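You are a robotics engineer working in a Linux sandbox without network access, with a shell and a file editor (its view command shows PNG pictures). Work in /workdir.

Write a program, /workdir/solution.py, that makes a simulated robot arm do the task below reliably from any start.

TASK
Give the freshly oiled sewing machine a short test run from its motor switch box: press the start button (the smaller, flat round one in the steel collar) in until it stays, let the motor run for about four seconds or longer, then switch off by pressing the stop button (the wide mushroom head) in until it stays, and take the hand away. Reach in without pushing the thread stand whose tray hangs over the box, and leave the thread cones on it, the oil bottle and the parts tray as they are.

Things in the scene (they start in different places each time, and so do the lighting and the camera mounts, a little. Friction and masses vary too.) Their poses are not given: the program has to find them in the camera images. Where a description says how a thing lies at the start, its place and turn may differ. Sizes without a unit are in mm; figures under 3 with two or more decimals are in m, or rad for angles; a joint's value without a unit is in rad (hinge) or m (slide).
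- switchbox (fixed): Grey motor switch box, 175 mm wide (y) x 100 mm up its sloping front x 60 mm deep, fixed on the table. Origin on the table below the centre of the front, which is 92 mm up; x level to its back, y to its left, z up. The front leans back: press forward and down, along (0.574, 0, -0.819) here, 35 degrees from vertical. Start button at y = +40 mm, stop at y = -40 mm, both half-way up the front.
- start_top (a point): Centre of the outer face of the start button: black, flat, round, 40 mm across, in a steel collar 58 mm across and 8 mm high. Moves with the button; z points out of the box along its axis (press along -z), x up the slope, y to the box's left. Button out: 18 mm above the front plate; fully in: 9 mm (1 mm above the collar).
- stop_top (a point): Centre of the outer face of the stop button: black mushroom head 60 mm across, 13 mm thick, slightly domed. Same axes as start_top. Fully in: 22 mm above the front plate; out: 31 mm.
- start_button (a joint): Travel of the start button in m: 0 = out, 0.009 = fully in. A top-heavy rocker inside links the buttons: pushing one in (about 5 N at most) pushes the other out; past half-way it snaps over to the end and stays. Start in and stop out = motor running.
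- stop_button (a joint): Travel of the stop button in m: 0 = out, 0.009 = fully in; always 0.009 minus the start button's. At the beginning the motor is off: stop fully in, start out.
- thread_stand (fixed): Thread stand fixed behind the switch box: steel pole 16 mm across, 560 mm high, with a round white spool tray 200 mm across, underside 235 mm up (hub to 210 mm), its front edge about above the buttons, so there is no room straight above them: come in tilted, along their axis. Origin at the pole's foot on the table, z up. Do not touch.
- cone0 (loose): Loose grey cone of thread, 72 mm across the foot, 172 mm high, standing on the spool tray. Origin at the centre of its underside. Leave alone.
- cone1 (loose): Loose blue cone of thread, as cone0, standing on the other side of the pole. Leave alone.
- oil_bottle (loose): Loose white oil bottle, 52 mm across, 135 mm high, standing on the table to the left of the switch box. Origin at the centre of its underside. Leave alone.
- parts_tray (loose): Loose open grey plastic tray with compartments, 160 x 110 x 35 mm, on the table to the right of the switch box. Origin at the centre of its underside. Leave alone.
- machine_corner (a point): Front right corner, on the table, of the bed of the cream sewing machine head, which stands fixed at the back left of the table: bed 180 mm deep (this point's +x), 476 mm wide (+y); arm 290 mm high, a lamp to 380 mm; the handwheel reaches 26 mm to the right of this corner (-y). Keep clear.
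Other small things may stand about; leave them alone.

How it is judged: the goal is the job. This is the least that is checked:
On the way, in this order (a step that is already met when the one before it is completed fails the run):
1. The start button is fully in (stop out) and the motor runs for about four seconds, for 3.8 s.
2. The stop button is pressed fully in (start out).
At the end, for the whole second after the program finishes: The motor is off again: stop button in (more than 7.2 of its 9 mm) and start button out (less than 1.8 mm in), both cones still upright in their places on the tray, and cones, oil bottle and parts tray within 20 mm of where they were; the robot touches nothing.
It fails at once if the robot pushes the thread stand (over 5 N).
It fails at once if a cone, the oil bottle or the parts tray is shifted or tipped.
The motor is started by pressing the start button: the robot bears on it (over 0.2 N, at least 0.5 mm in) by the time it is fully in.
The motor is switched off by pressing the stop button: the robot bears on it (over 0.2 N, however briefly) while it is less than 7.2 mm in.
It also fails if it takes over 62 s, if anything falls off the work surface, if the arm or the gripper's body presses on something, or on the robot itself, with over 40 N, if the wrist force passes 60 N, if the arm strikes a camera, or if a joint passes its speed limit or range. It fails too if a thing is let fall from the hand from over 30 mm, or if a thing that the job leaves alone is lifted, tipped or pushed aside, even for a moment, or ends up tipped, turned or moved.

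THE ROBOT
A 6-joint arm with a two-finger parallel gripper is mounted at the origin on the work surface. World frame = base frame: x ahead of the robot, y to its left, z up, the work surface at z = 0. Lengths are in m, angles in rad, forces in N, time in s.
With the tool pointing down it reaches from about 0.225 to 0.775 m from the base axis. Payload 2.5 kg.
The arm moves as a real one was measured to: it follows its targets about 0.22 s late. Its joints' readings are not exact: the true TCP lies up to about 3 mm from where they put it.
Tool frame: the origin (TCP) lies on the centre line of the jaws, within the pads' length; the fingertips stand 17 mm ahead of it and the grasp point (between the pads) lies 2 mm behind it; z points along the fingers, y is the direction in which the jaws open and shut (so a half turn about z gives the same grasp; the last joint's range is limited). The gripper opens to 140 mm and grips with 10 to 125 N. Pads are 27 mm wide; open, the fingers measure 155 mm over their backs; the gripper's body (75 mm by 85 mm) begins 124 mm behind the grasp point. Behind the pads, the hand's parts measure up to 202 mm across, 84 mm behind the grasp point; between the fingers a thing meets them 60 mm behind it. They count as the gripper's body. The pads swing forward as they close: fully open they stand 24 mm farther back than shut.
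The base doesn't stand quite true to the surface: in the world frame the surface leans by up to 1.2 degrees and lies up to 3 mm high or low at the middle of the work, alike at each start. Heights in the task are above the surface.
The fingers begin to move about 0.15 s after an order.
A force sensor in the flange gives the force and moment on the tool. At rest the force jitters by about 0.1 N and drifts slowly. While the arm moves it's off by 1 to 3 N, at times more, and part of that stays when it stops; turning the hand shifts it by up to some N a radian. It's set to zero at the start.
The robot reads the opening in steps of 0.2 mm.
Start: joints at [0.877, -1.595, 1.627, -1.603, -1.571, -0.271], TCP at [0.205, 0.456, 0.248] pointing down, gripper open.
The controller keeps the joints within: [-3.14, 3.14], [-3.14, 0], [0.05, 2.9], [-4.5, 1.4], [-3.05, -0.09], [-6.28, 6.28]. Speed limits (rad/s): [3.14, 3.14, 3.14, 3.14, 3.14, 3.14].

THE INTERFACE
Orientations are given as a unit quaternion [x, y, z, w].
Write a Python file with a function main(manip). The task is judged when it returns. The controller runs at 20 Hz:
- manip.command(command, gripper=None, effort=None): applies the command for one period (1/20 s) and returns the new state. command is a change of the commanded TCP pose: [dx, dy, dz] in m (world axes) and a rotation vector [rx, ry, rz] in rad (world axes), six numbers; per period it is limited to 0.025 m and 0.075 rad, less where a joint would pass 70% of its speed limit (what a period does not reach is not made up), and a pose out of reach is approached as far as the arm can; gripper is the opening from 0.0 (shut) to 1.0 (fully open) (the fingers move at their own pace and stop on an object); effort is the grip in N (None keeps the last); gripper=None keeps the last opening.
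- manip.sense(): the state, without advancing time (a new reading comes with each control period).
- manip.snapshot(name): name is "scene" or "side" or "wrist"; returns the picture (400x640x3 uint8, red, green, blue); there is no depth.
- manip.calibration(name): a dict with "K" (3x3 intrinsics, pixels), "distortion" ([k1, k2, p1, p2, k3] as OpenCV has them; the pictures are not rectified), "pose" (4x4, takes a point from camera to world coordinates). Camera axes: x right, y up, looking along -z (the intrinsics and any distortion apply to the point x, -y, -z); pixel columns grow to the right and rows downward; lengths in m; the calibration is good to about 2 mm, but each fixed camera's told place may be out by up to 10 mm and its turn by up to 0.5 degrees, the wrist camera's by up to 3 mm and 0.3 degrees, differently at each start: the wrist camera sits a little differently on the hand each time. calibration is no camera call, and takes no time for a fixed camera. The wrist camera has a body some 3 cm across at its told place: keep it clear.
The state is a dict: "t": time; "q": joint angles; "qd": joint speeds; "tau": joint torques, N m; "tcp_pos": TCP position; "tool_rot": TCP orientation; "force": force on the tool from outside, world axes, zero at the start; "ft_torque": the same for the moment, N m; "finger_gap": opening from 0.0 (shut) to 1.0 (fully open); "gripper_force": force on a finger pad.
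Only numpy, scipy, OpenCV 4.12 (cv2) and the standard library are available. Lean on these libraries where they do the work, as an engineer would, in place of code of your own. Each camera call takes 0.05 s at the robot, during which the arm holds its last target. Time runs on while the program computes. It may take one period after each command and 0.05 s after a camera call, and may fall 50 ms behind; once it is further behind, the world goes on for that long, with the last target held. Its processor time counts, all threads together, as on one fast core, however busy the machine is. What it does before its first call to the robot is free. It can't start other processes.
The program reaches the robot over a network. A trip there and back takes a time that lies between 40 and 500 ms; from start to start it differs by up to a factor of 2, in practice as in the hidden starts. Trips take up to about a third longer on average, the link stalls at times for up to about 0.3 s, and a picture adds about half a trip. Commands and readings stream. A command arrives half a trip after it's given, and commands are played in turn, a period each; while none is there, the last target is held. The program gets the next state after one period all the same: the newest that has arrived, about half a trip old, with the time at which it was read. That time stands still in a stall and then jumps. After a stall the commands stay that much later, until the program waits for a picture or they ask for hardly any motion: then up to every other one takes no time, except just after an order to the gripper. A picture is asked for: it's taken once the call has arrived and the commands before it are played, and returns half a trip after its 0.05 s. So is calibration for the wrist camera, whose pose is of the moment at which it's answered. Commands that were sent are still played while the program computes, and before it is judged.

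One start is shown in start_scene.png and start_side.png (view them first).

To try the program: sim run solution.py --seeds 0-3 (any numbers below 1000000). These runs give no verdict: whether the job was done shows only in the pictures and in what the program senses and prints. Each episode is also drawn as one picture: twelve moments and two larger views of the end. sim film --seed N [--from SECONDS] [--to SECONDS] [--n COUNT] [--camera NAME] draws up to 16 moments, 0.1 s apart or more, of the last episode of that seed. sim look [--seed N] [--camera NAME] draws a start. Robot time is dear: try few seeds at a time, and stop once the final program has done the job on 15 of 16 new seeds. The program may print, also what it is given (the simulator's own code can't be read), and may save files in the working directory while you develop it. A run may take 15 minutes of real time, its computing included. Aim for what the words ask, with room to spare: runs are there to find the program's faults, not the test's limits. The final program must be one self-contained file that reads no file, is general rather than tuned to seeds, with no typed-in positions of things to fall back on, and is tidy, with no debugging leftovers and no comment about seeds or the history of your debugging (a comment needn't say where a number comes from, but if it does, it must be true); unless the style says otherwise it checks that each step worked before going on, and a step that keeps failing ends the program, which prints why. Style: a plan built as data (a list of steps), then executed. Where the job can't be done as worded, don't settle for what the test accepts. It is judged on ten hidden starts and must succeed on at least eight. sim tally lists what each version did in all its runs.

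View /workdir/start_scene.png

View /workdir/start_side.png

```bash
cd /workdir; ls -la; sim --help; sim run --help; sim look --help; sim film --help; nproc; python3 -V
```

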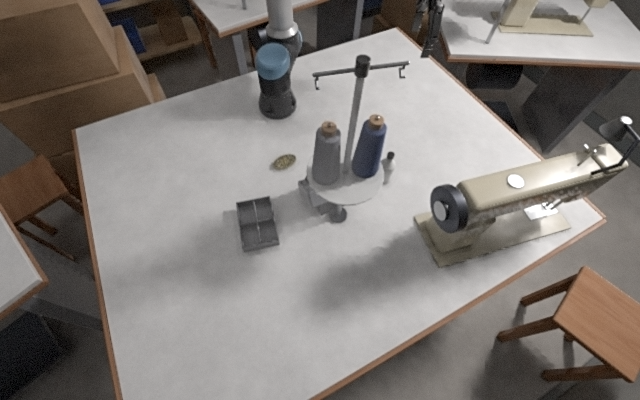

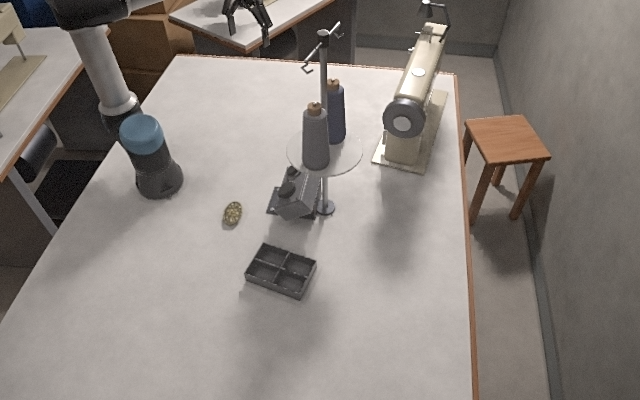

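```text
total 696
drwxr-xr-x  3 agent agent   4096 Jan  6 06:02 .
drwxr-xr-x 23 root  root    4096 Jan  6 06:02 ..
drwxr-xr-x  2 agent agent   4096 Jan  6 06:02 pics
-rw-r--r--  1 agent agent 356976 Jan  1  1970 start_scene.png
-rw-r--r--  1 agent agent 337210 Jan  1  1970 start_side.png
usage: sim [-h] {run,look,film,tally} ...

positional arguments:
  {run,look,film,tally}

options:
  -h, --help            show this help message and exit
usage: sim run [-h] [--seeds SEEDS] [--film] program

positional arguments:
  program

options:
  -h, --help     show this help message and exit
  --seeds SEEDS
  --film
usage: sim look [-h] [--seed SEED] [--camera CAMERA]

options:
  -h, --help       show this help message and exit
  --seed SEED
  --camera CAMERA
usage: sim film [-h] [--seed SEED] [--from START] [--to STOP] [--n N]
                [--camera CAMERA]

options:
  -h, --help       show this help message and exit
  --seed SEED
  --from START
  --to STOP
  --n N
  --camera CAMERA
4
Python 3.13.15
```

```bash
cd /workdir; mkdir -p d; cat > probe.py <<'E'
import numpy as np, cv2, pickle, time
def main(m):
    np.set_printoptions(precision=4,suppress=True)
    s=m.sense(); print(s)
    out={}
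    for n in ["scene","side","wrist"]:
        c=m.calibration(n); im=m.snapshot(n); out[n]=(c,im); print(n,c,m.sense()['t'])
    out['s']=s
    pickle.dump(out,open('d/p_%d.pkl'%(time.time()*1000),'wb'))
E
sim run probe.py --seeds 0-5; ls d pics; sim look --seed 1 --camera wrist
```

```text
seed 0: ran (2.68 s)
  peaks (forces smoothed over 0.04 s; joint_speed as a share of its limit): {'wrist_N': 0.02, 'joint_speed': 0.0}
  printed:
    {'t': 0.0, 'q': array([ 0.8767, -1.5945,  1.6272, -1.6035, -1.5708, -0.2713]), 'qd': array([ 0.0002, -0.    , -0.0005, -0.0005, -0.0004, -0.0006]), 'tau': array([  0.2088, -22.373 , -23.7132,  -2.6526,   0.0201,   0.0032]), 'tcp_pos': array([0.2052, 0.456 , 0.2482]), 'tool_rot': array([0.8397, 0.543 , 0.    , 0.    ]), 'force': array([0., 0., 0.]), 'ft_torque': array([-0.    , -0.0006,  0.0003]), 'gripper_force': 0.0, 'finger_gap': 0.9997499999999999}
    scene {'K': array([[317.0882,   0.    , 311.2304],
           [  0.    , 317.0882, 199.9617],
           [  0.    ,   0.    ,   1.    ]]), 'distortion': array([-0.0277,  0.    ,  0.    ,  0.    ,  0.    ]), 'pose': array([[ 0.472 , -0.7534,  0.4579,  0.9291],
           [ 0.8816,  0.4034, -0.2449, -0.3534],
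           [-0.0002,  0.5193,  0.8546,  0.9001],
           [ 0.    ,  0.    ,  0.    ,  1.    ]])} 0.2583
    side {'K': array([[448.2586,   0.    , 318.7005],
           [  0.    , 448.2586, 197.1538],
           [  0.    ,   0.    ,   1.    ]]), 'distortion': array([-0.1056,  0.    ,  0.    ,  0.    ,  0.    ]), 'pose': array([[ 0.9854, -0.1222,  0.1185,  0.6731],
           [ 0.17  ,  0.7398, -0.651 , -0.8881],
           [-0.0081,  0.6617,  0.7498,  1.0196],
           [ 0.    ,  0.    ,  0.    ,  1.    ]])} 0.6667
    wrist {'K': array([[343.4842,   0.    , 314.132 ],
           [  0.    , 343.4842, 202.8499],
           [  0.    ,   0.    ,   1.    ]]), 'distortion': array([-0.0481,  0.    ,  0.    ,  0.    ,  0.    ]), 'pose': array([[ 0.9127,  0.3975,  0.0947,  0.2272],
           [-0.4086,  0.8878,  0.2119,  0.5313],
           [ 0.0001, -0.2321,  0.9727,  0.4555],
           [ 0.    ,  0.    ,  0.    ,  1.    ]])} 1.2833
seed 1: ran (2.22 s)
  peaks (forces smoothed over 0.04 s; joint_speed as a share of its limit): {'wrist_N': 0.02, 'joint_speed': 0.0}
  printed:
    {'t': 0.0, 'q': array([ 0.8767, -1.5945,  1.6272, -1.6035, -1.5708, -0.2713]), 'qd': array([-0.0003,  0.0003, -0.0004, -0.0002,  0.0008, -0.    ]), 'tau': array([  0.2105, -22.3835, -23.7092,  -2.6514,   0.0289,   0.0074]), 'tcp_pos': array([0.2052, 0.456 , 0.2482]), 'tool_rot': array([0.8397, 0.543 , 0.    , 0.    ]), 'force': array([0., 0., 0.]), 'ft_torque': array([0.0065, 0.0044, 0.0025]), 'gripper_force': 0.0, 'finger_gap': 0.9997499999999999}
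    scene {'K': array([[317.0882,   0.    , 311.2304],
           [  0.    , 317.0882, 199.9617],
           [  0.    ,   0.    ,   1.    ]]), 'distortion': array([-0.0277,  0.    ,  0.    ,  0.    ,  0.    ]), 'pose': array([[ 0.4884, -0.7663,  0.4175,  0.915 ],
           [ 0.8725,  0.4358, -0.2208, -0.3315],
           [-0.0128,  0.4721,  0.8814,  0.8963],
           [ 0.    ,  0.    ,  0.    ,  1.    ]])} 0.1917
    side {'K': array([[448.2586,   0.    , 318.7005],
           [  0.    , 448.2586, 197.1538],
           [  0.    ,   0.    ,   1.    ]]), 'distortion': array([-0.1056,  0.    ,  0.    ,  0.    ,  0.    ]), 'pose': array([[ 0.9776, -0.1535,  0.1438,  0.6897],
           [ 0.2103,  0.7235, -0.6575, -0.8911],
           [-0.0031,  0.673 ,  0.7396,  1.0161],
           [ 0.    ,  0.    ,  0.    ,  1.    ]])} 0.425
    wrist {'K': array([[343.4842,   0.    , 314.132 ],
           [  0.    , 343.4842, 202.8499],
           [  0.    ,   0.    ,   1.    ]]), 'distortion': array([-0.0481,  0.    ,  0.    ,  0.    ,  0.    ]), 'pose': array([[ 0.9127,  0.3975,  0.0947,  0.2272],
           [-0.4086,  0.8878,  0.2119,  0.5313],
           [ 0.0001, -0.2321,  0.9727,  0.4555],
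           [ 0.    ,  0.    ,  0.    ,  1.    ]])} 0.8417
seed 2: ran (2.39 s)
  peaks (forces smoothed over 0.04 s; joint_speed as a share of its limit): {'wrist_N': 0.02, 'joint_speed': 0.0}
  printed:
    {'t': 0.0, 'q': array([ 0.8767, -1.5945,  1.6272, -1.6035, -1.5708, -0.2713]), 'qd': array([-0.0004, -0.0001,  0.0006,  0.    ,  0.0005, -0.0011]), 'tau': array([  0.2088, -22.3905, -23.7135,  -2.6527,   0.0208,  -0.0058]), 'tcp_pos': array([0.2052, 0.456 , 0.2482]), 'tool_rot': array([0.8397, 0.543 , 0.    , 0.    ]), 'force': array([0., 0., 0.]), 'ft_torque': array([-0.0001,  0.001 ,  0.0007]), 'gripper_force': 0.0, 'finger_gap': 0.9997499999999999}
    scene {'K': array([[317.0882,   0.    , 311.2304],
           [  0.    , 317.0882, 199.9617],
           [  0.    ,   0.    ,   1.    ]]), 'distortion': array([-0.0277,  0.    ,  0.    ,  0.    ,  0.    ]), 'pose': array([[ 0.4895, -0.7576,  0.4318,  0.9004],
           [ 0.872 ,  0.4217, -0.2488, -0.324 ],
           [ 0.0064,  0.4983,  0.867 ,  0.8901],
           [ 0.    ,  0.    ,  0.    ,  1.    ]])} 0.2583
    side {'K': array([[448.2586,   0.    , 318.7005],
           [  0.    , 448.2586, 197.1538],
           [  0.    ,   0.    ,   1.    ]]), 'distortion': array([-0.1056,  0.    ,  0.    ,  0.    ,  0.    ]), 'pose': array([[ 0.9796, -0.1647,  0.1155,  0.6757],
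           [ 0.1994,  0.7202, -0.6645, -0.8776],
           [ 0.0263,  0.6739,  0.7383,  1.0247],
           [ 0.    ,  0.    ,  0.    ,  1.    ]])} 0.5417
    wrist {'K': array([[343.4842,   0.    , 314.132 ],
           [  0.    , 343.4842, 202.8499],
           [  0.    ,   0.    ,   1.    ]]), 'distortion': array([-0.0481,  0.    ,  0.    ,  0.    ,  0.    ]), 'pose': array([[ 0.9127,  0.3975,  0.0947,  0.2272],
           [-0.4086,  0.8878,  0.2119,  0.5313],
           [ 0.0001, -0.2321,  0.9727,  0.4555],
           [ 0.    ,  0.    ,  0.    ,  1.    ]])} 1.0167
seed 3: ran (2.23 s)
  peaks (forces smoothed over 0.04 s; joint_speed as a share of its limit): {'wrist_N': 0.02, 'joint_speed': 0.0}
  printed:
    {'t': 0.0, 'q': array([ 0.8767, -1.5945,  1.6272, -1.6035, -1.5708, -0.2713]), 'qd': array([-0.0005,  0.0005,  0.0002,  0.0002, -0.    , -0.0009]), 'tau': array([  0.2021, -22.4023, -23.7153,  -2.6438,   0.0246,  -0.0012]), 'tcp_pos': array([0.2052, 0.456 , 0.2482]), 'tool_rot': array([0.8397, 0.543 , 0.    , 0.    ]), 'force': array([0., 0., 0.]), 'ft_torque': array([-0.0052,  0.0008,  0.0039]), 'gripper_force': 0.0, 'finger_gap': 0.9997499999999999}
    scene {'K': array([[317.0882,   0.    , 311.2304],
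           [  0.    , 317.0882, 199.9617],
           [  0.    ,   0.    ,   1.    ]]), 'distortion': array([-0.0277,  0.    ,  0.    ,  0.    ,  0.    ]), 'pose': array([[ 0.4524, -0.771 ,  0.4482,  0.9187],
           [ 0.8918,  0.3965, -0.2179, -0.3233],
           [-0.0097,  0.4983,  0.8669,  0.8912],
           [ 0.    ,  0.    ,  0.    ,  1.    ]])} 0.2
    side {'K': array([[448.2586,   0.    , 318.7005],
           [  0.    , 448.2586, 197.1538],
           [  0.    ,   0.    ,   1.    ]]), 'distortion': array([-0.1056,  0.    ,  0.    ,  0.    ,  0.    ]), 'pose': array([[ 0.9765, -0.1689,  0.1337,  0.6904],
           [ 0.215 ,  0.7267, -0.6525, -0.8738],
           [ 0.013 ,  0.6659,  0.7459,  1.0143],
           [ 0.    ,  0.    ,  0.    ,  1.    ]])} 0.45
    wrist {'K': array([[343.4842,   0.    , 314.132 ],
           [  0.    , 343.4842, 202.8499],
           [  0.    ,   0.    ,   1.    ]]), 'distortion': array([-0.0481,  0.    ,  0.    ,  0.    ,  0.    ]), 'pose': array([[ 0.9127,  0.3975,  0.0947,  0.2272],
           [-0.4086,  0.8878,  0.2119,  0.5313],
           [ 0.0001, -0.2321,  0.9727,  0.4555],
           [ 0.    ,  0.    ,  0.    ,  1.    ]])} 0.8667
seed 4: ran (2.14 s)
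  peaks (forces smoothed over 0.04 s; joint_speed as a share of its limit): {'wrist_N': 0.02, 'joint_speed': 0.0}
  printed:
    {'t': 0.0, 'q': array([ 0.8767, -1.5945,  1.6272, -1.6035, -1.5708, -0.2713]), 'qd': array([-0.0002,  0.0003, -0.    , -0.0005, -0.0002, -0.0004]), 'tau': array([  0.2074, -22.3967, -23.7153,  -2.6496,   0.0137,  -0.0044]), 'tcp_pos': array([0.2052, 0.456 , 0.2482]), 'tool_rot': array([0.8397, 0.543 , 0.    , 0.    ]), 'force': array([0., 0., 0.]), 'ft_torque': array([ 0.0009, -0.0017,  0.008 ]), 'gripper_force': 0.0, 'finger_gap': 0.9997499999999999}
    scene {'K': array([[317.0882,   0.    , 311.2304],
           [  0.    , 317.0882, 199.9617],
           [  0.    ,   0.    ,   1.    ]]), 'distortion': array([-0.0277,  0.    ,  0.    ,  0.    ,  0.    ]), 'pose': array([[ 0.4105, -0.7601,  0.5037,  0.9418],
           [ 0.9119,  0.3418, -0.2274, -0.3339],
           [ 0.0007,  0.5526,  0.8334,  0.8892],
           [ 0.    ,  0.    ,  0.    ,  1.    ]])} 0.175
    side {'K': array([[448.2586,   0.    , 318.7005],
           [  0.    , 448.2586, 197.1538],
           [  0.    ,   0.    ,   1.    ]]), 'distortion': array([-0.1056,  0.    ,  0.    ,  0.    ,  0.    ]), 'pose': array([[ 0.9898, -0.1012,  0.1007,  0.666 ],
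           [ 0.1425,  0.749 , -0.6471, -0.881 ],
           [-0.01  ,  0.6548,  0.7558,  1.014 ],
           [ 0.    ,  0.    ,  0.    ,  1.    ]])} 0.4417
    wrist {'K': array([[343.4842,   0.    , 314.132 ],
           [  0.    , 343.4842, 202.8499],
           [  0.    ,   0.    ,   1.    ]]), 'distortion': array([-0.0481,  0.    ,  0.    ,  0.    ,  0.    ]), 'pose': array([[ 0.9127,  0.3975,  0.0947,  0.2272],
           [-0.4086,  0.8878,  0.2119,  0.5313],
           [ 0.0001, -0.2321,  0.9727,  0.4555],
           [ 0.    ,  0.    ,  0.    ,  1.    ]])} 0.7833
seed 5: ran (2.31 s)
  peaks (forces smoothed over 0.04 s; joint_speed as a share of its limit): {'wrist_N': 0.02, 'joint_speed': 0.0}
  printed:
    {'t': 0.0, 'q': array([ 0.8767, -1.5945,  1.6272, -1.6035, -1.5708, -0.2713]), 'qd': array([ 0.    ,  0.0009, -0.0001, -0.0008,  0.0003, -0.0006]), 'tau': array([  0.2082, -22.4113, -23.7233,  -2.6459,   0.0115,   0.0037]), 'tcp_pos': array([0.2052, 0.456 , 0.2482]), 'tool_rot': array([0.8397, 0.543 , 0.    , 0.    ]), 'force': array([0., 0., 0.]), 'ft_torque': array([-0.0077, -0.0027, -0.0007]), 'gripper_force': 0.0, 'finger_gap': 0.9997499999999999}
    scene {'K': array([[317.0882,   0.    , 311.2304],
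           [  0.    , 317.0882, 199.9617],
           [  0.    ,   0.    ,   1.    ]]), 'distortion': array([-0.0277,  0.    ,  0.    ,  0.    ,  0.    ]), 'pose': array([[ 0.4475, -0.7648,  0.4635,  0.9432],
           [ 0.8942,  0.3892, -0.2211, -0.3297],
           [-0.0113,  0.5133,  0.8581,  0.8948],
           [ 0.    ,  0.    ,  0.    ,  1.    ]])} 0.1167
    side {'K': array([[448.2586,   0.    , 318.7005],
           [  0.    , 448.2586, 197.1538],
           [  0.    ,   0.    ,   1.    ]]), 'distortion': array([-0.1056,  0.    ,  0.    ,  0.    ,  0.    ]), 'pose': array([[ 0.9799, -0.1448,  0.1368,  0.6773],
           [ 0.1992,  0.7244, -0.66  , -0.8917],
           [-0.0035,  0.674 ,  0.7387,  1.0365],
           [ 0.    ,  0.    ,  0.    ,  1.    ]])} 0.5333
    wrist {'K': array([[343.4842,   0.    , 314.132 ],
           [  0.    , 343.4842, 202.8499],
           [  0.    ,   0.    ,   1.    ]]), 'distortion': array([-0.0481,  0.    ,  0.    ,  0.    ,  0.    ]), 'pose': array([[ 0.9127,  0.3975,  0.0947,  0.2272],
           [-0.4086,  0.8878,  0.2119,  0.5313],
           [ 0.0001, -0.2321,  0.9727,  0.4555],
           [ 0.    ,  0.    ,  0.    ,  1.    ]])} 0.9417
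6 run
d:
p_1799215413304.pkl
p_1799215413711.pkl
p_1799215414283.pkl
p_1799215414924.pkl
p_1799215422084.pkl
p_1799215423128.pkl

pics:
picture: /workdir/pics/look_1.png
```

```bash
cd /workdir; cat > v.py <<'E'
import pickle,glob,cv2,numpy as np
fs=sorted(glob.glob('d/p_*.pkl'))
for n,box in [('side',(160,60,440,320)),('scene',(200,60,480,320))]:
    T=[]
    for f in fs:
        im=pickle.load(open(f,'rb'))[n][1][:,:,::-1]
        T.append(cv2.resize(im[box[1]:box[3],box[0]:box[2]],None,fx=2.2,fy=2.2,interpolation=cv2.INTER_CUBIC))
    cv2.imwrite('pics/%s.png'%n,np.vstack([np.hstack(T[:3]),np.hstack(T[3:6])]))
E
python3 v.py
```

View /workdir/pics/side.png

View /workdir/pics/scene.png

View /workdir/pics/look_1.png

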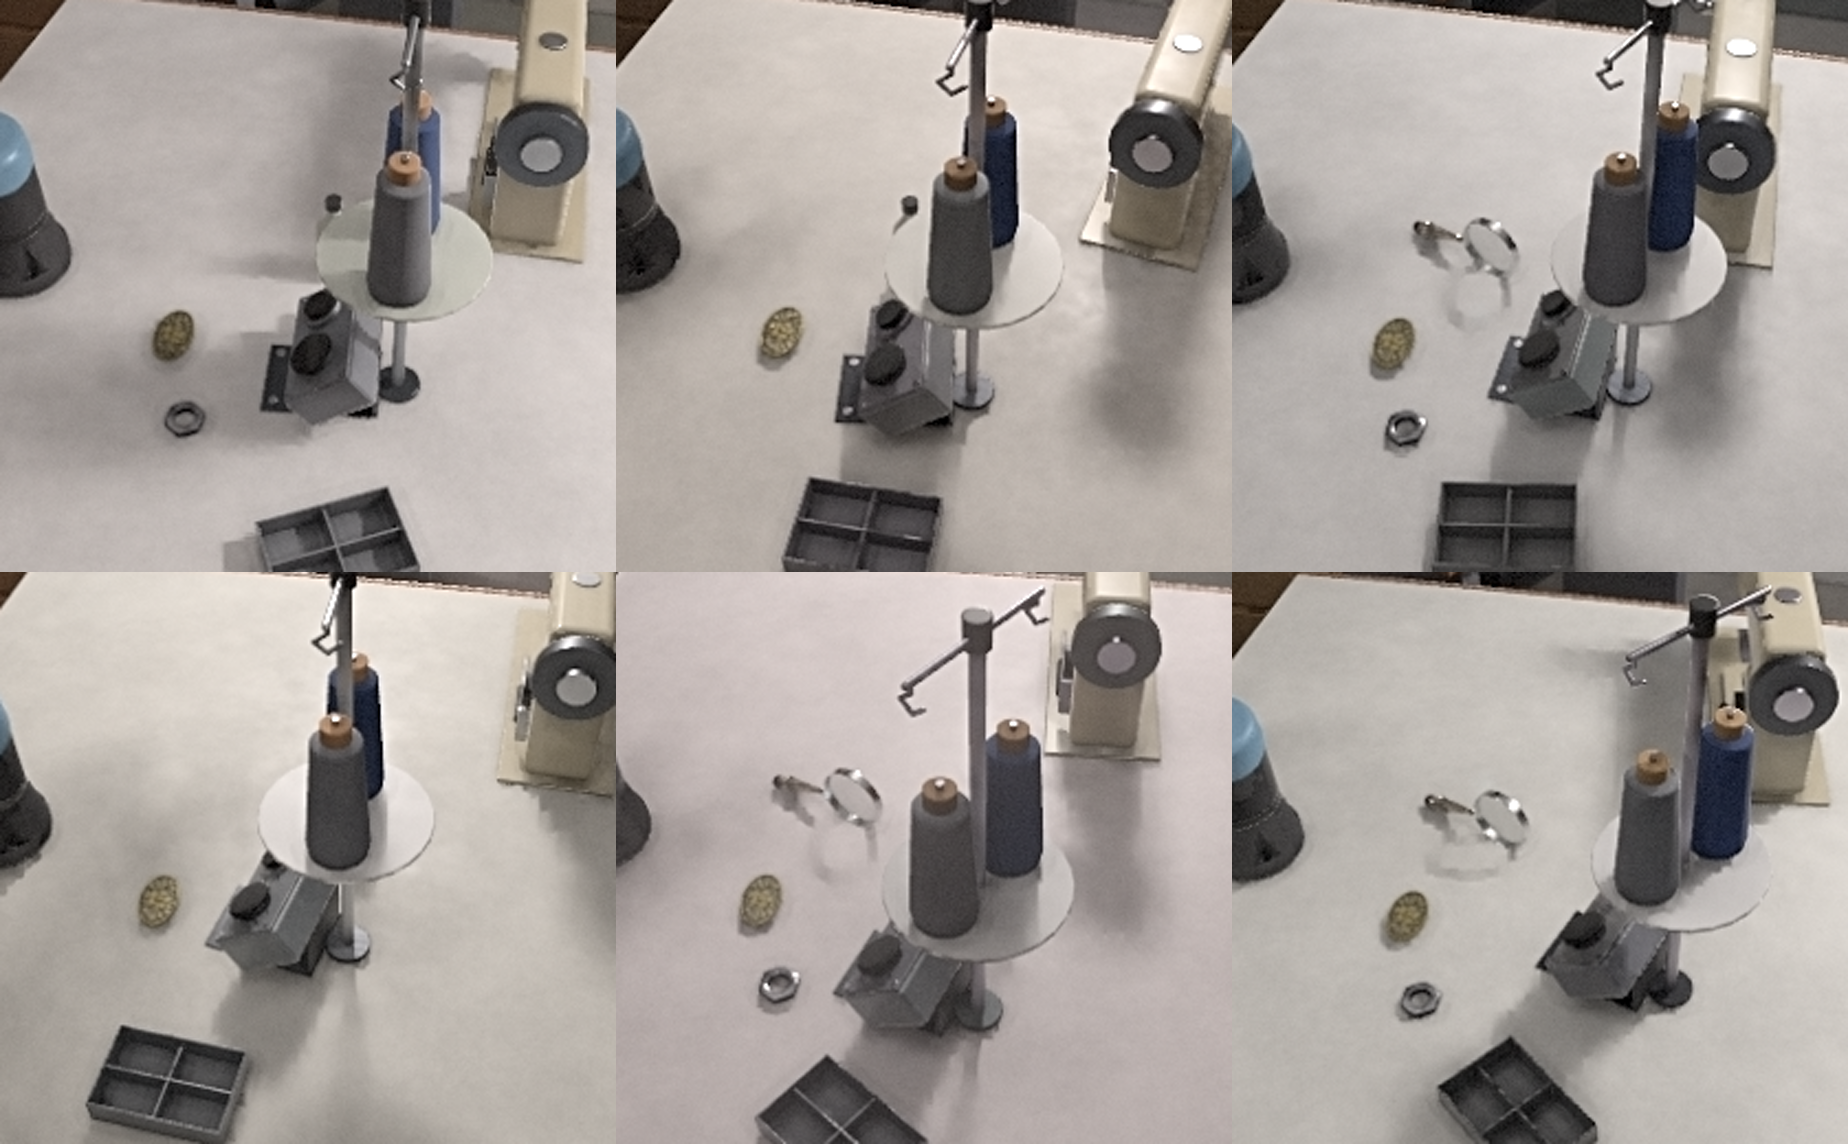

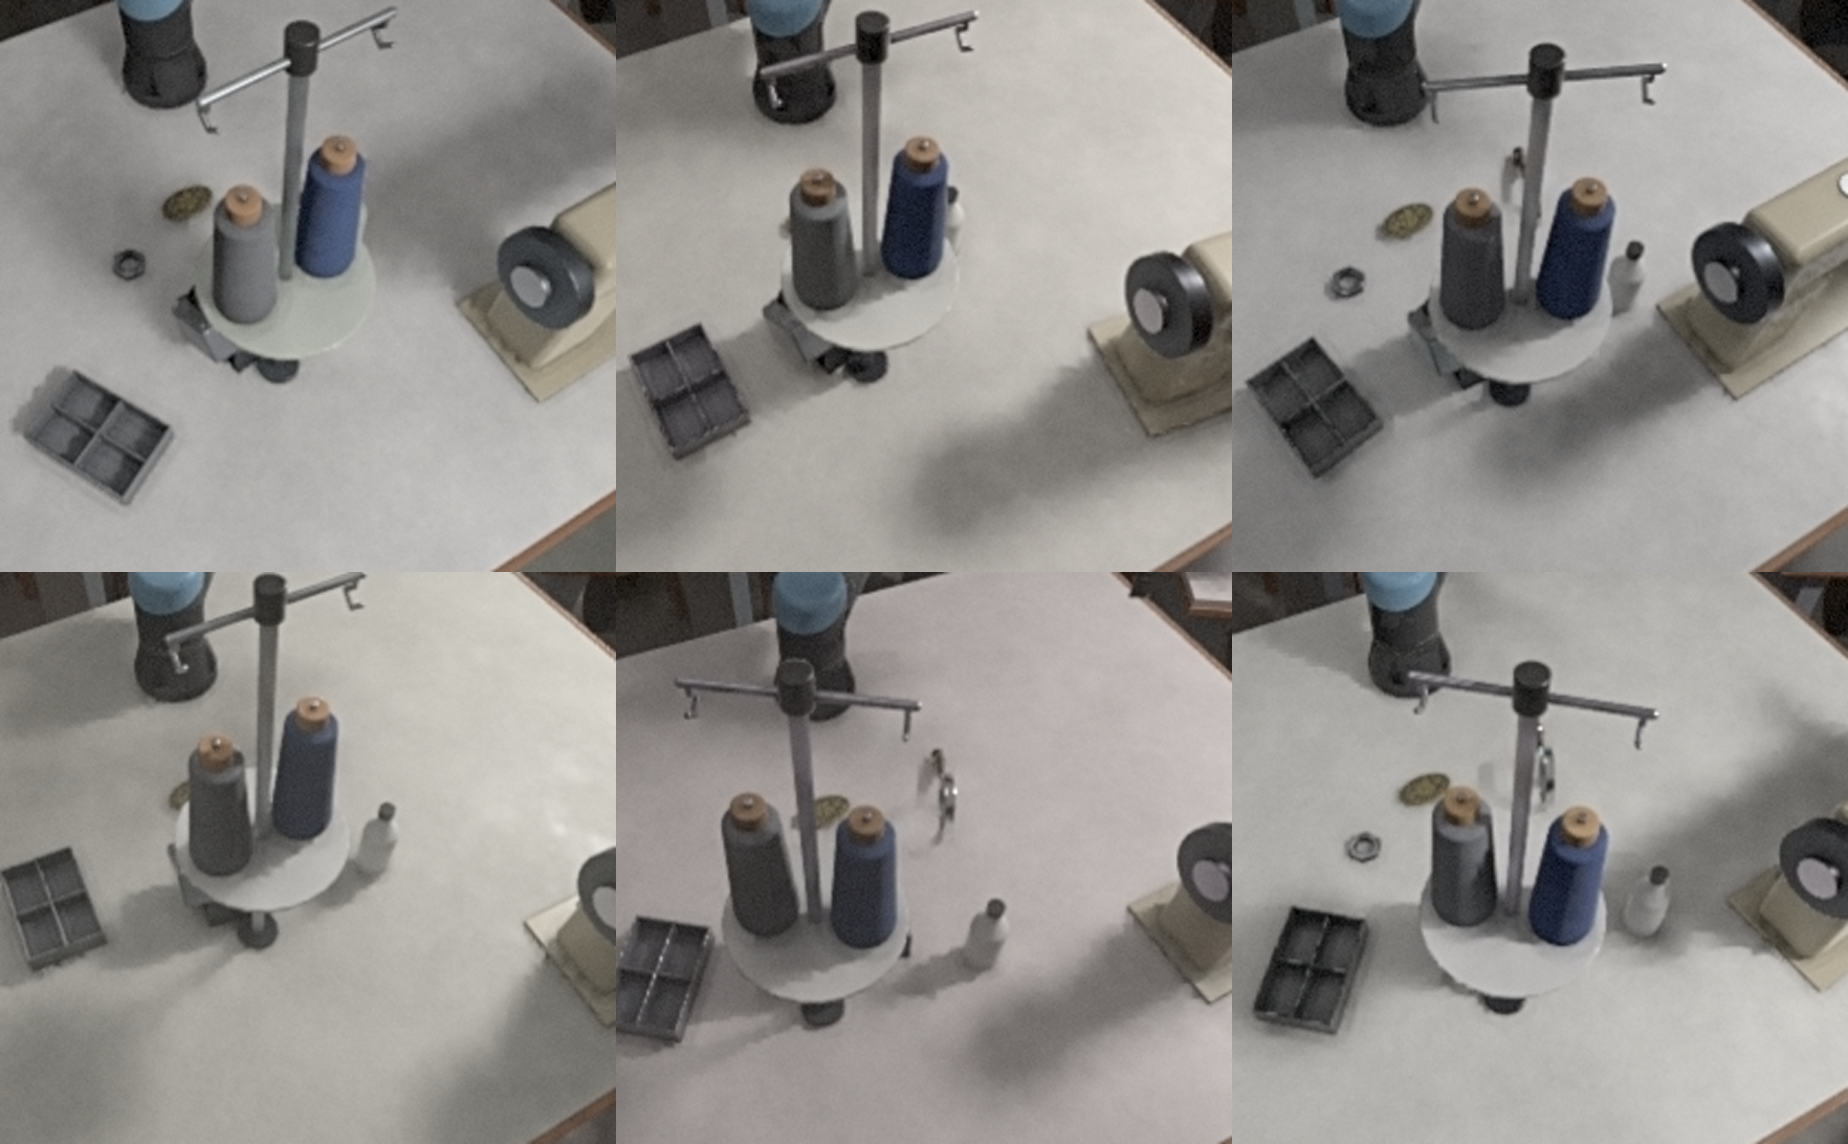

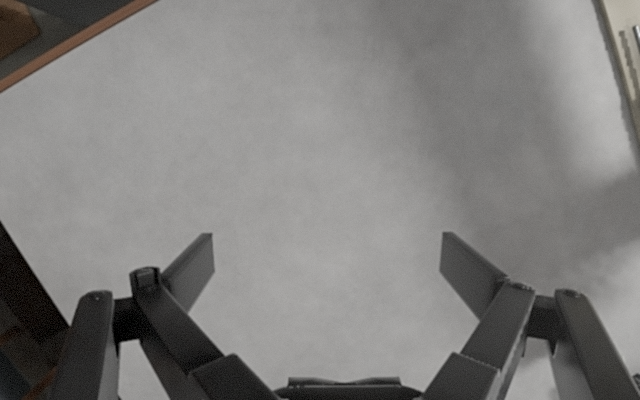

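```bash
cd /workdir; cat > geo.py <<'E'
import pickle,glob,cv2,numpy as np
np.set_printoptions(precision=3,suppress=True,linewidth=150)
def ray(c,uv):
    n=cv2.undistortPoints(np.array(uv,float).reshape(-1,1,2),c['K'],c['distortion']).reshape(2)
    d=c['pose'][:3,:3]@[n[0],-n[1],-1]; return c['pose'][:3,3],d/np.linalg.norm(d)
def onz(c,uv,z):
    o,d=ray(c,uv); return o+d*(z-o[2])/d[2]
if __name__=='__main__':
  fs=sorted(glob.glob('d/p_*.pkl'))
  stop=[(311,353),(883,366),(1538,350),(249,902),(879,954),(1583,929)]
  foot=[(398,384),(974,391),(1629,387),(349,944),(980,1011),(1671,990)]
  for k,f in enumerate(fs):
    D=pickle.load(open(f,'rb'))
    for n in ['scene','side']:
        c,im=D[n]; h=cv2.cvtColor(cv2.GaussianBlur(im,(0,0),.8),cv2.COLOR_RGB2HSV)
        m=cv2.inRange(h,(5,80,70),(19,255,255))
        N,l,st,ce=cv2.connectedComponentsWithStats(m)
        for i in range(1,N):
            p=onz(c,ce[i],0.405)
            if 20<st[i,4]<400 and .3<p[0]<.8 and abs(p[1])<.3: print(k,n,st[i],p,h[l==i].mean(0))
    c=D['side'][0]
    u=lambda p:((p[0]%616)/2.2+160,(p[1]%572)/2.2+60)
    print('  stop',onz(c,u(stop[k]),.108),'foot',onz(c,u(foot[k]),.005))
E
python3 geo.py
```

```text
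0 scene [444  38  18   6  42] [0.47  0.297 0.405] [10.786 86.214 95.571]
0 scene [347 126  12  10  90] [ 0.587 -0.06   0.405] [ 13.311  86.6   137.711]
0 scene [303 149  14  12 112] [ 0.595 -0.162  0.405] [ 13.571  87.446 139.509]
0 side [250  48  28  11  79] [0.323 0.128 0.405] [ 10.418  92.684 105.633]
0 side [337 132  13  12 120] [ 0.585 -0.171  0.405] [ 12.683 102.725 128.642]
  stop [ 0.486 -0.174  0.108] foot [ 0.585 -0.119  0.005]
1 scene [285 141  13  10  70] [ 0.538 -0.179  0.405] [14.    87.457 96.686]
1 side [256  46  21   9  41] [0.337 0.131 0.405] [10.805 98.634 82.171]
1 side [310 134  13   8  74] [ 0.541 -0.181  0.405] [ 13.311  96.    107.176]
  stop [ 0.456 -0.201  0.108] foot [ 0.553 -0.137  0.005]
2 scene [356 145  11   9  58] [ 0.606 -0.045  0.405] [ 14.793  87.379 109.259]
2 scene [302 151  14   8  72] [ 0.569 -0.14   0.405] [14.75  88.944 98.417]
2 side [250  50  22  10  68] [0.324 0.151 0.405] [ 11.544 100.397  92.676]
2 side [354 109  13   7  54] [ 0.619 -0.042  0.405] [ 14.407  98.407 102.759]
2 side [330 133  13   9  84] [ 0.581 -0.139  0.405] [ 14.25  100.214 101.869]
  stop [ 0.497 -0.141  0.108] foot [ 0.607 -0.093  0.005]
3 scene [293 139  10   9  64] [ 0.53  -0.172  0.405] [ 13.562  83.438 105.312]
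3 side [321 100   6   8  32] [ 0.538 -0.076  0.405] [ 12.594  90.969 119.688]
3 side [306 127  13  13 128] [ 0.532 -0.18   0.405] [ 12.859 102.344 113.547]
  stop [ 0.418 -0.161  0.108] foot [ 0.533 -0.126  0.005]
4 side [271  17  18  12  34] [0.384 0.263 0.405] [  9.765  81.618 102.529]
4 side [350  35  12   6  37] [0.603 0.207 0.405] [10.    80.946 90.351]
  stop [ 0.465 -0.238  0.108] foot [ 0.581 -0.232  0.005]
5 scene [400  27  22  19  22] [0.347 0.254 0.405] [13.545 89.864 77.5  ]
5 scene [297 162  14  12 107] [ 0.606 -0.183  0.405] [ 15.57   88.729 115.112]
5 scene [351 171  13  12  84] [ 0.672 -0.103  0.405] [ 15.286  86.536 136.167]
5 side [257  51  18  10  55] [0.313 0.155 0.405] [11.764 87.109 96.818]
5 side [380 124  11  10  76] [ 0.664 -0.097  0.405] [ 14.776  97.289 123.553]
5 side [345 143  12  13 117] [ 0.599 -0.179  0.405] [ 15.171 100.077 107.94 ]
  stop [ 0.526 -0.151  0.108] foot [ 0.639 -0.145  0.005]
```

```bash
cd /workdir; cat > kin.py <<'E'
import numpy as np
from scipy.optimize import least_squares
from scipy.spatial.transform import Rotation as R
np.set_printoptions(precision=3,suppress=True,linewidth=150)
d=[.1625,0,0,.1333,.0997,.0996+.227];a=[0,-.425,-.3922,0,0,0];al=[np.pi/2,0,0,np.pi/2,-np.pi/2,0]
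def fk(q):
    T=np.diag([-1.,-1,1,1]);L=[]
    for i in range(6):
        c,s,ca,sa=np.cos(q[i]),np.sin(q[i]),np.cos(al[i]),np.sin(al[i])
        T=T@np.array([[c,-s*ca,s*sa,a[i]*c],[s,c*ca,-c*sa,a[i]*s],[0,sa,ca,d[i]],[0,0,0,1]]);L.append(T)
    return L
q0=np.array([ 0.8767, -1.5945,  1.6272, -1.6035, -1.5708, -0.2713])
R0=R.from_quat([0.8397,0.543,0,0]).as_matrix(); off=fk(q0)[-1][:3,:3].T@R0
def tool(yaw,tilt): return R.from_euler('ZYX',[yaw,-tilt,np.pi]).as_matrix()
def ik(p,Rm):
    f=lambda q:np.r_[fk(q)[-1][:3,3]-p,R.from_matrix(fk(q)[-1][:3,:3]@off@Rm.T).as_rotvec()]
    s=least_squares(f,[np.arctan2(p[1],p[0])-.5,-1.9,2.3,-2.4,-1.57,-.3]);return s.x,s.cost
if __name__=='__main__':
  print(fk(q0)[-1],off)
  for r in(.44,.48,.56):
    for yaw in(-.4,0,.4):
      for so in(0.03,.08,.14):
        Rm=tool(yaw,np.radians(35));p=np.array([r,0,.092])-Rm[:,2]*(so+.017)
        print(r,yaw,so,*ik(p,Rm))
  for r,z,t in[(.33,.25,25),(.33,.28,25),(.35,.25,30),(.3,.25,20),(.3,.28,0),(.36,.28,35)]:
    print(r,z,t,*ik(np.array([r,0,z]),tool(0,np.radians(t))))
E
python3 kin.py
```

```text
[[ 0.912 -0.41   0.     0.206]
 [-0.41  -0.912  0.     0.455]
 [ 0.    -0.    -1.     0.248]
 [ 0.     0.     0.     1.   ]] [[-0.  1. -0.]
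 [-1. -0.  0.]
 [ 0.  0.  1.]]
0.44 -0.4 0.03 [-0.215 -2.071  2.588 -2.691 -1.676  0.152] 4.436406896970741e-19
0.44 -0.4 0.08 [-0.188 -2.238  2.532 -2.465 -1.692  0.175] 5.494598360149343e-19
0.44 -0.4 0.14 [-0.144 -2.377  2.44  -2.228 -1.717  0.212] 4.843064331228465e-18
0.44 0 0.03 [-0.632 -2.261  2.629 -2.454 -1.225 -0.54 ] 1.3172861126142439e-22
0.44 0 0.08 [-0.743 -2.477  2.557 -2.127 -1.172 -0.645] 3.224971150824662e-30
0.44 0 0.14 [-0.961 -2.674  2.424 -1.702 -1.081 -0.864] 3.808060861427203e-17
0.44 0.4 0.03 [-0.878 -2.197  2.531 -2.105 -0.99  -1.218] 7.281478787791106e-22
0.44 0.4 0.08 [-1.013 -2.336  2.441 -1.785 -0.969 -1.379] 1.9112195422437615e-31
0.44 0.4 0.14 [-1.203 -2.429  2.301 -1.421 -0.96  -1.61 ] 6.75924133761294e-18
0.48 -0.4 0.03 [-0.182 -1.916  2.513 -2.768 -1.695  0.179] 4.934859193070092e-19
0.48 -0.4 0.08 [-0.156 -2.077  2.473 -2.564 -1.71   0.201] 2.942839818601543e-19
0.48 -0.4 0.14 [-0.116 -2.225  2.397 -2.335 -1.732  0.235] 3.799538721294163e-18
0.48 0 0.03 [-0.526 -2.053  2.566 -2.629 -1.279 -0.443] 1.2644536890403393e-29
0.48 0 0.08 [-0.597 -2.256  2.52  -2.36  -1.242 -0.508] 1.6221407159059628e-24
0.48 0 0.14 [-0.718 -2.451  2.43  -2.034 -1.184 -0.621] 1.5576257622777505e-17
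0.48 0.4 0.03 [-0.756 -2.02   2.481 -2.306 -1.018 -1.078] 2.5116055086910995e-29
0.48 0.4 0.08 [-0.864 -2.17   2.415 -2.025 -0.992 -1.201] 1.0096444667409688e-23
0.48 0.4 0.14 [-1.013 -2.293  2.303 -1.691 -0.969 -1.379] 3.447741404998589e-17
0.56 -0.4 0.03 [-0.14  -1.672  2.341 -2.834 -1.719  0.214] 5.469999289821342e-23
0.56 -0.4 0.08 [-0.117 -1.813  2.324 -2.673 -1.732  0.234] 3.282272117422881e-22
0.56 -0.4 0.14 [-0.084 -1.96   2.278 -2.477 -1.75   0.261] 9.893399593167236e-20
0.56 0 0.03 [-0.396 -1.755  2.402 -2.791 -1.348 -0.33 ] 2.9528347980200745e-23
0.56 0 0.08 [-0.434 -1.924  2.389 -2.601 -1.327 -0.363] 7.468283211266134e-27
0.56 0 0.14 [-0.491 -2.106  2.344 -2.361 -1.297 -0.413] 8.54851649876632e-28
0.56 0.4 0.03 [-0.593 -1.739  2.331 -2.529 -1.07  -0.898] 4.863038922136735e-21
0.56 0.4 0.08 [-0.666 -1.881  2.302 -2.318 -1.045 -0.977] 1.0138315372760642e-19
0.56 0.4 0.14 [-0.766 -2.021  2.236 -2.054 -1.015 -1.089] 1.741176535896997e-17
0.33 0.25 25 [-0.768 -2.488  2.248 -1.654 -1.273 -0.718] 3.048799353072724e-28
0.33 0.28 25 [-0.768 -2.464  2.166 -1.596 -1.273 -0.718] 1.4901266376861695e-26
0.35 0.25 30 [-0.795 -2.517  2.3   -1.738 -1.206 -0.723] 3.0080236712625677e-30
0.3 0.25 20 [-0.787 -2.494  2.201 -1.529 -1.326 -0.755] 1.1455435606956625e-26
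0.3 0.28 0 [-0.46  -2.102  1.903 -1.371 -1.571 -0.46 ] 2.261491477415649e-25
0.36 0.28 35 [-0.882 -2.567  2.273 -1.696 -1.112 -0.783] 3.2162711601157964e-26
```

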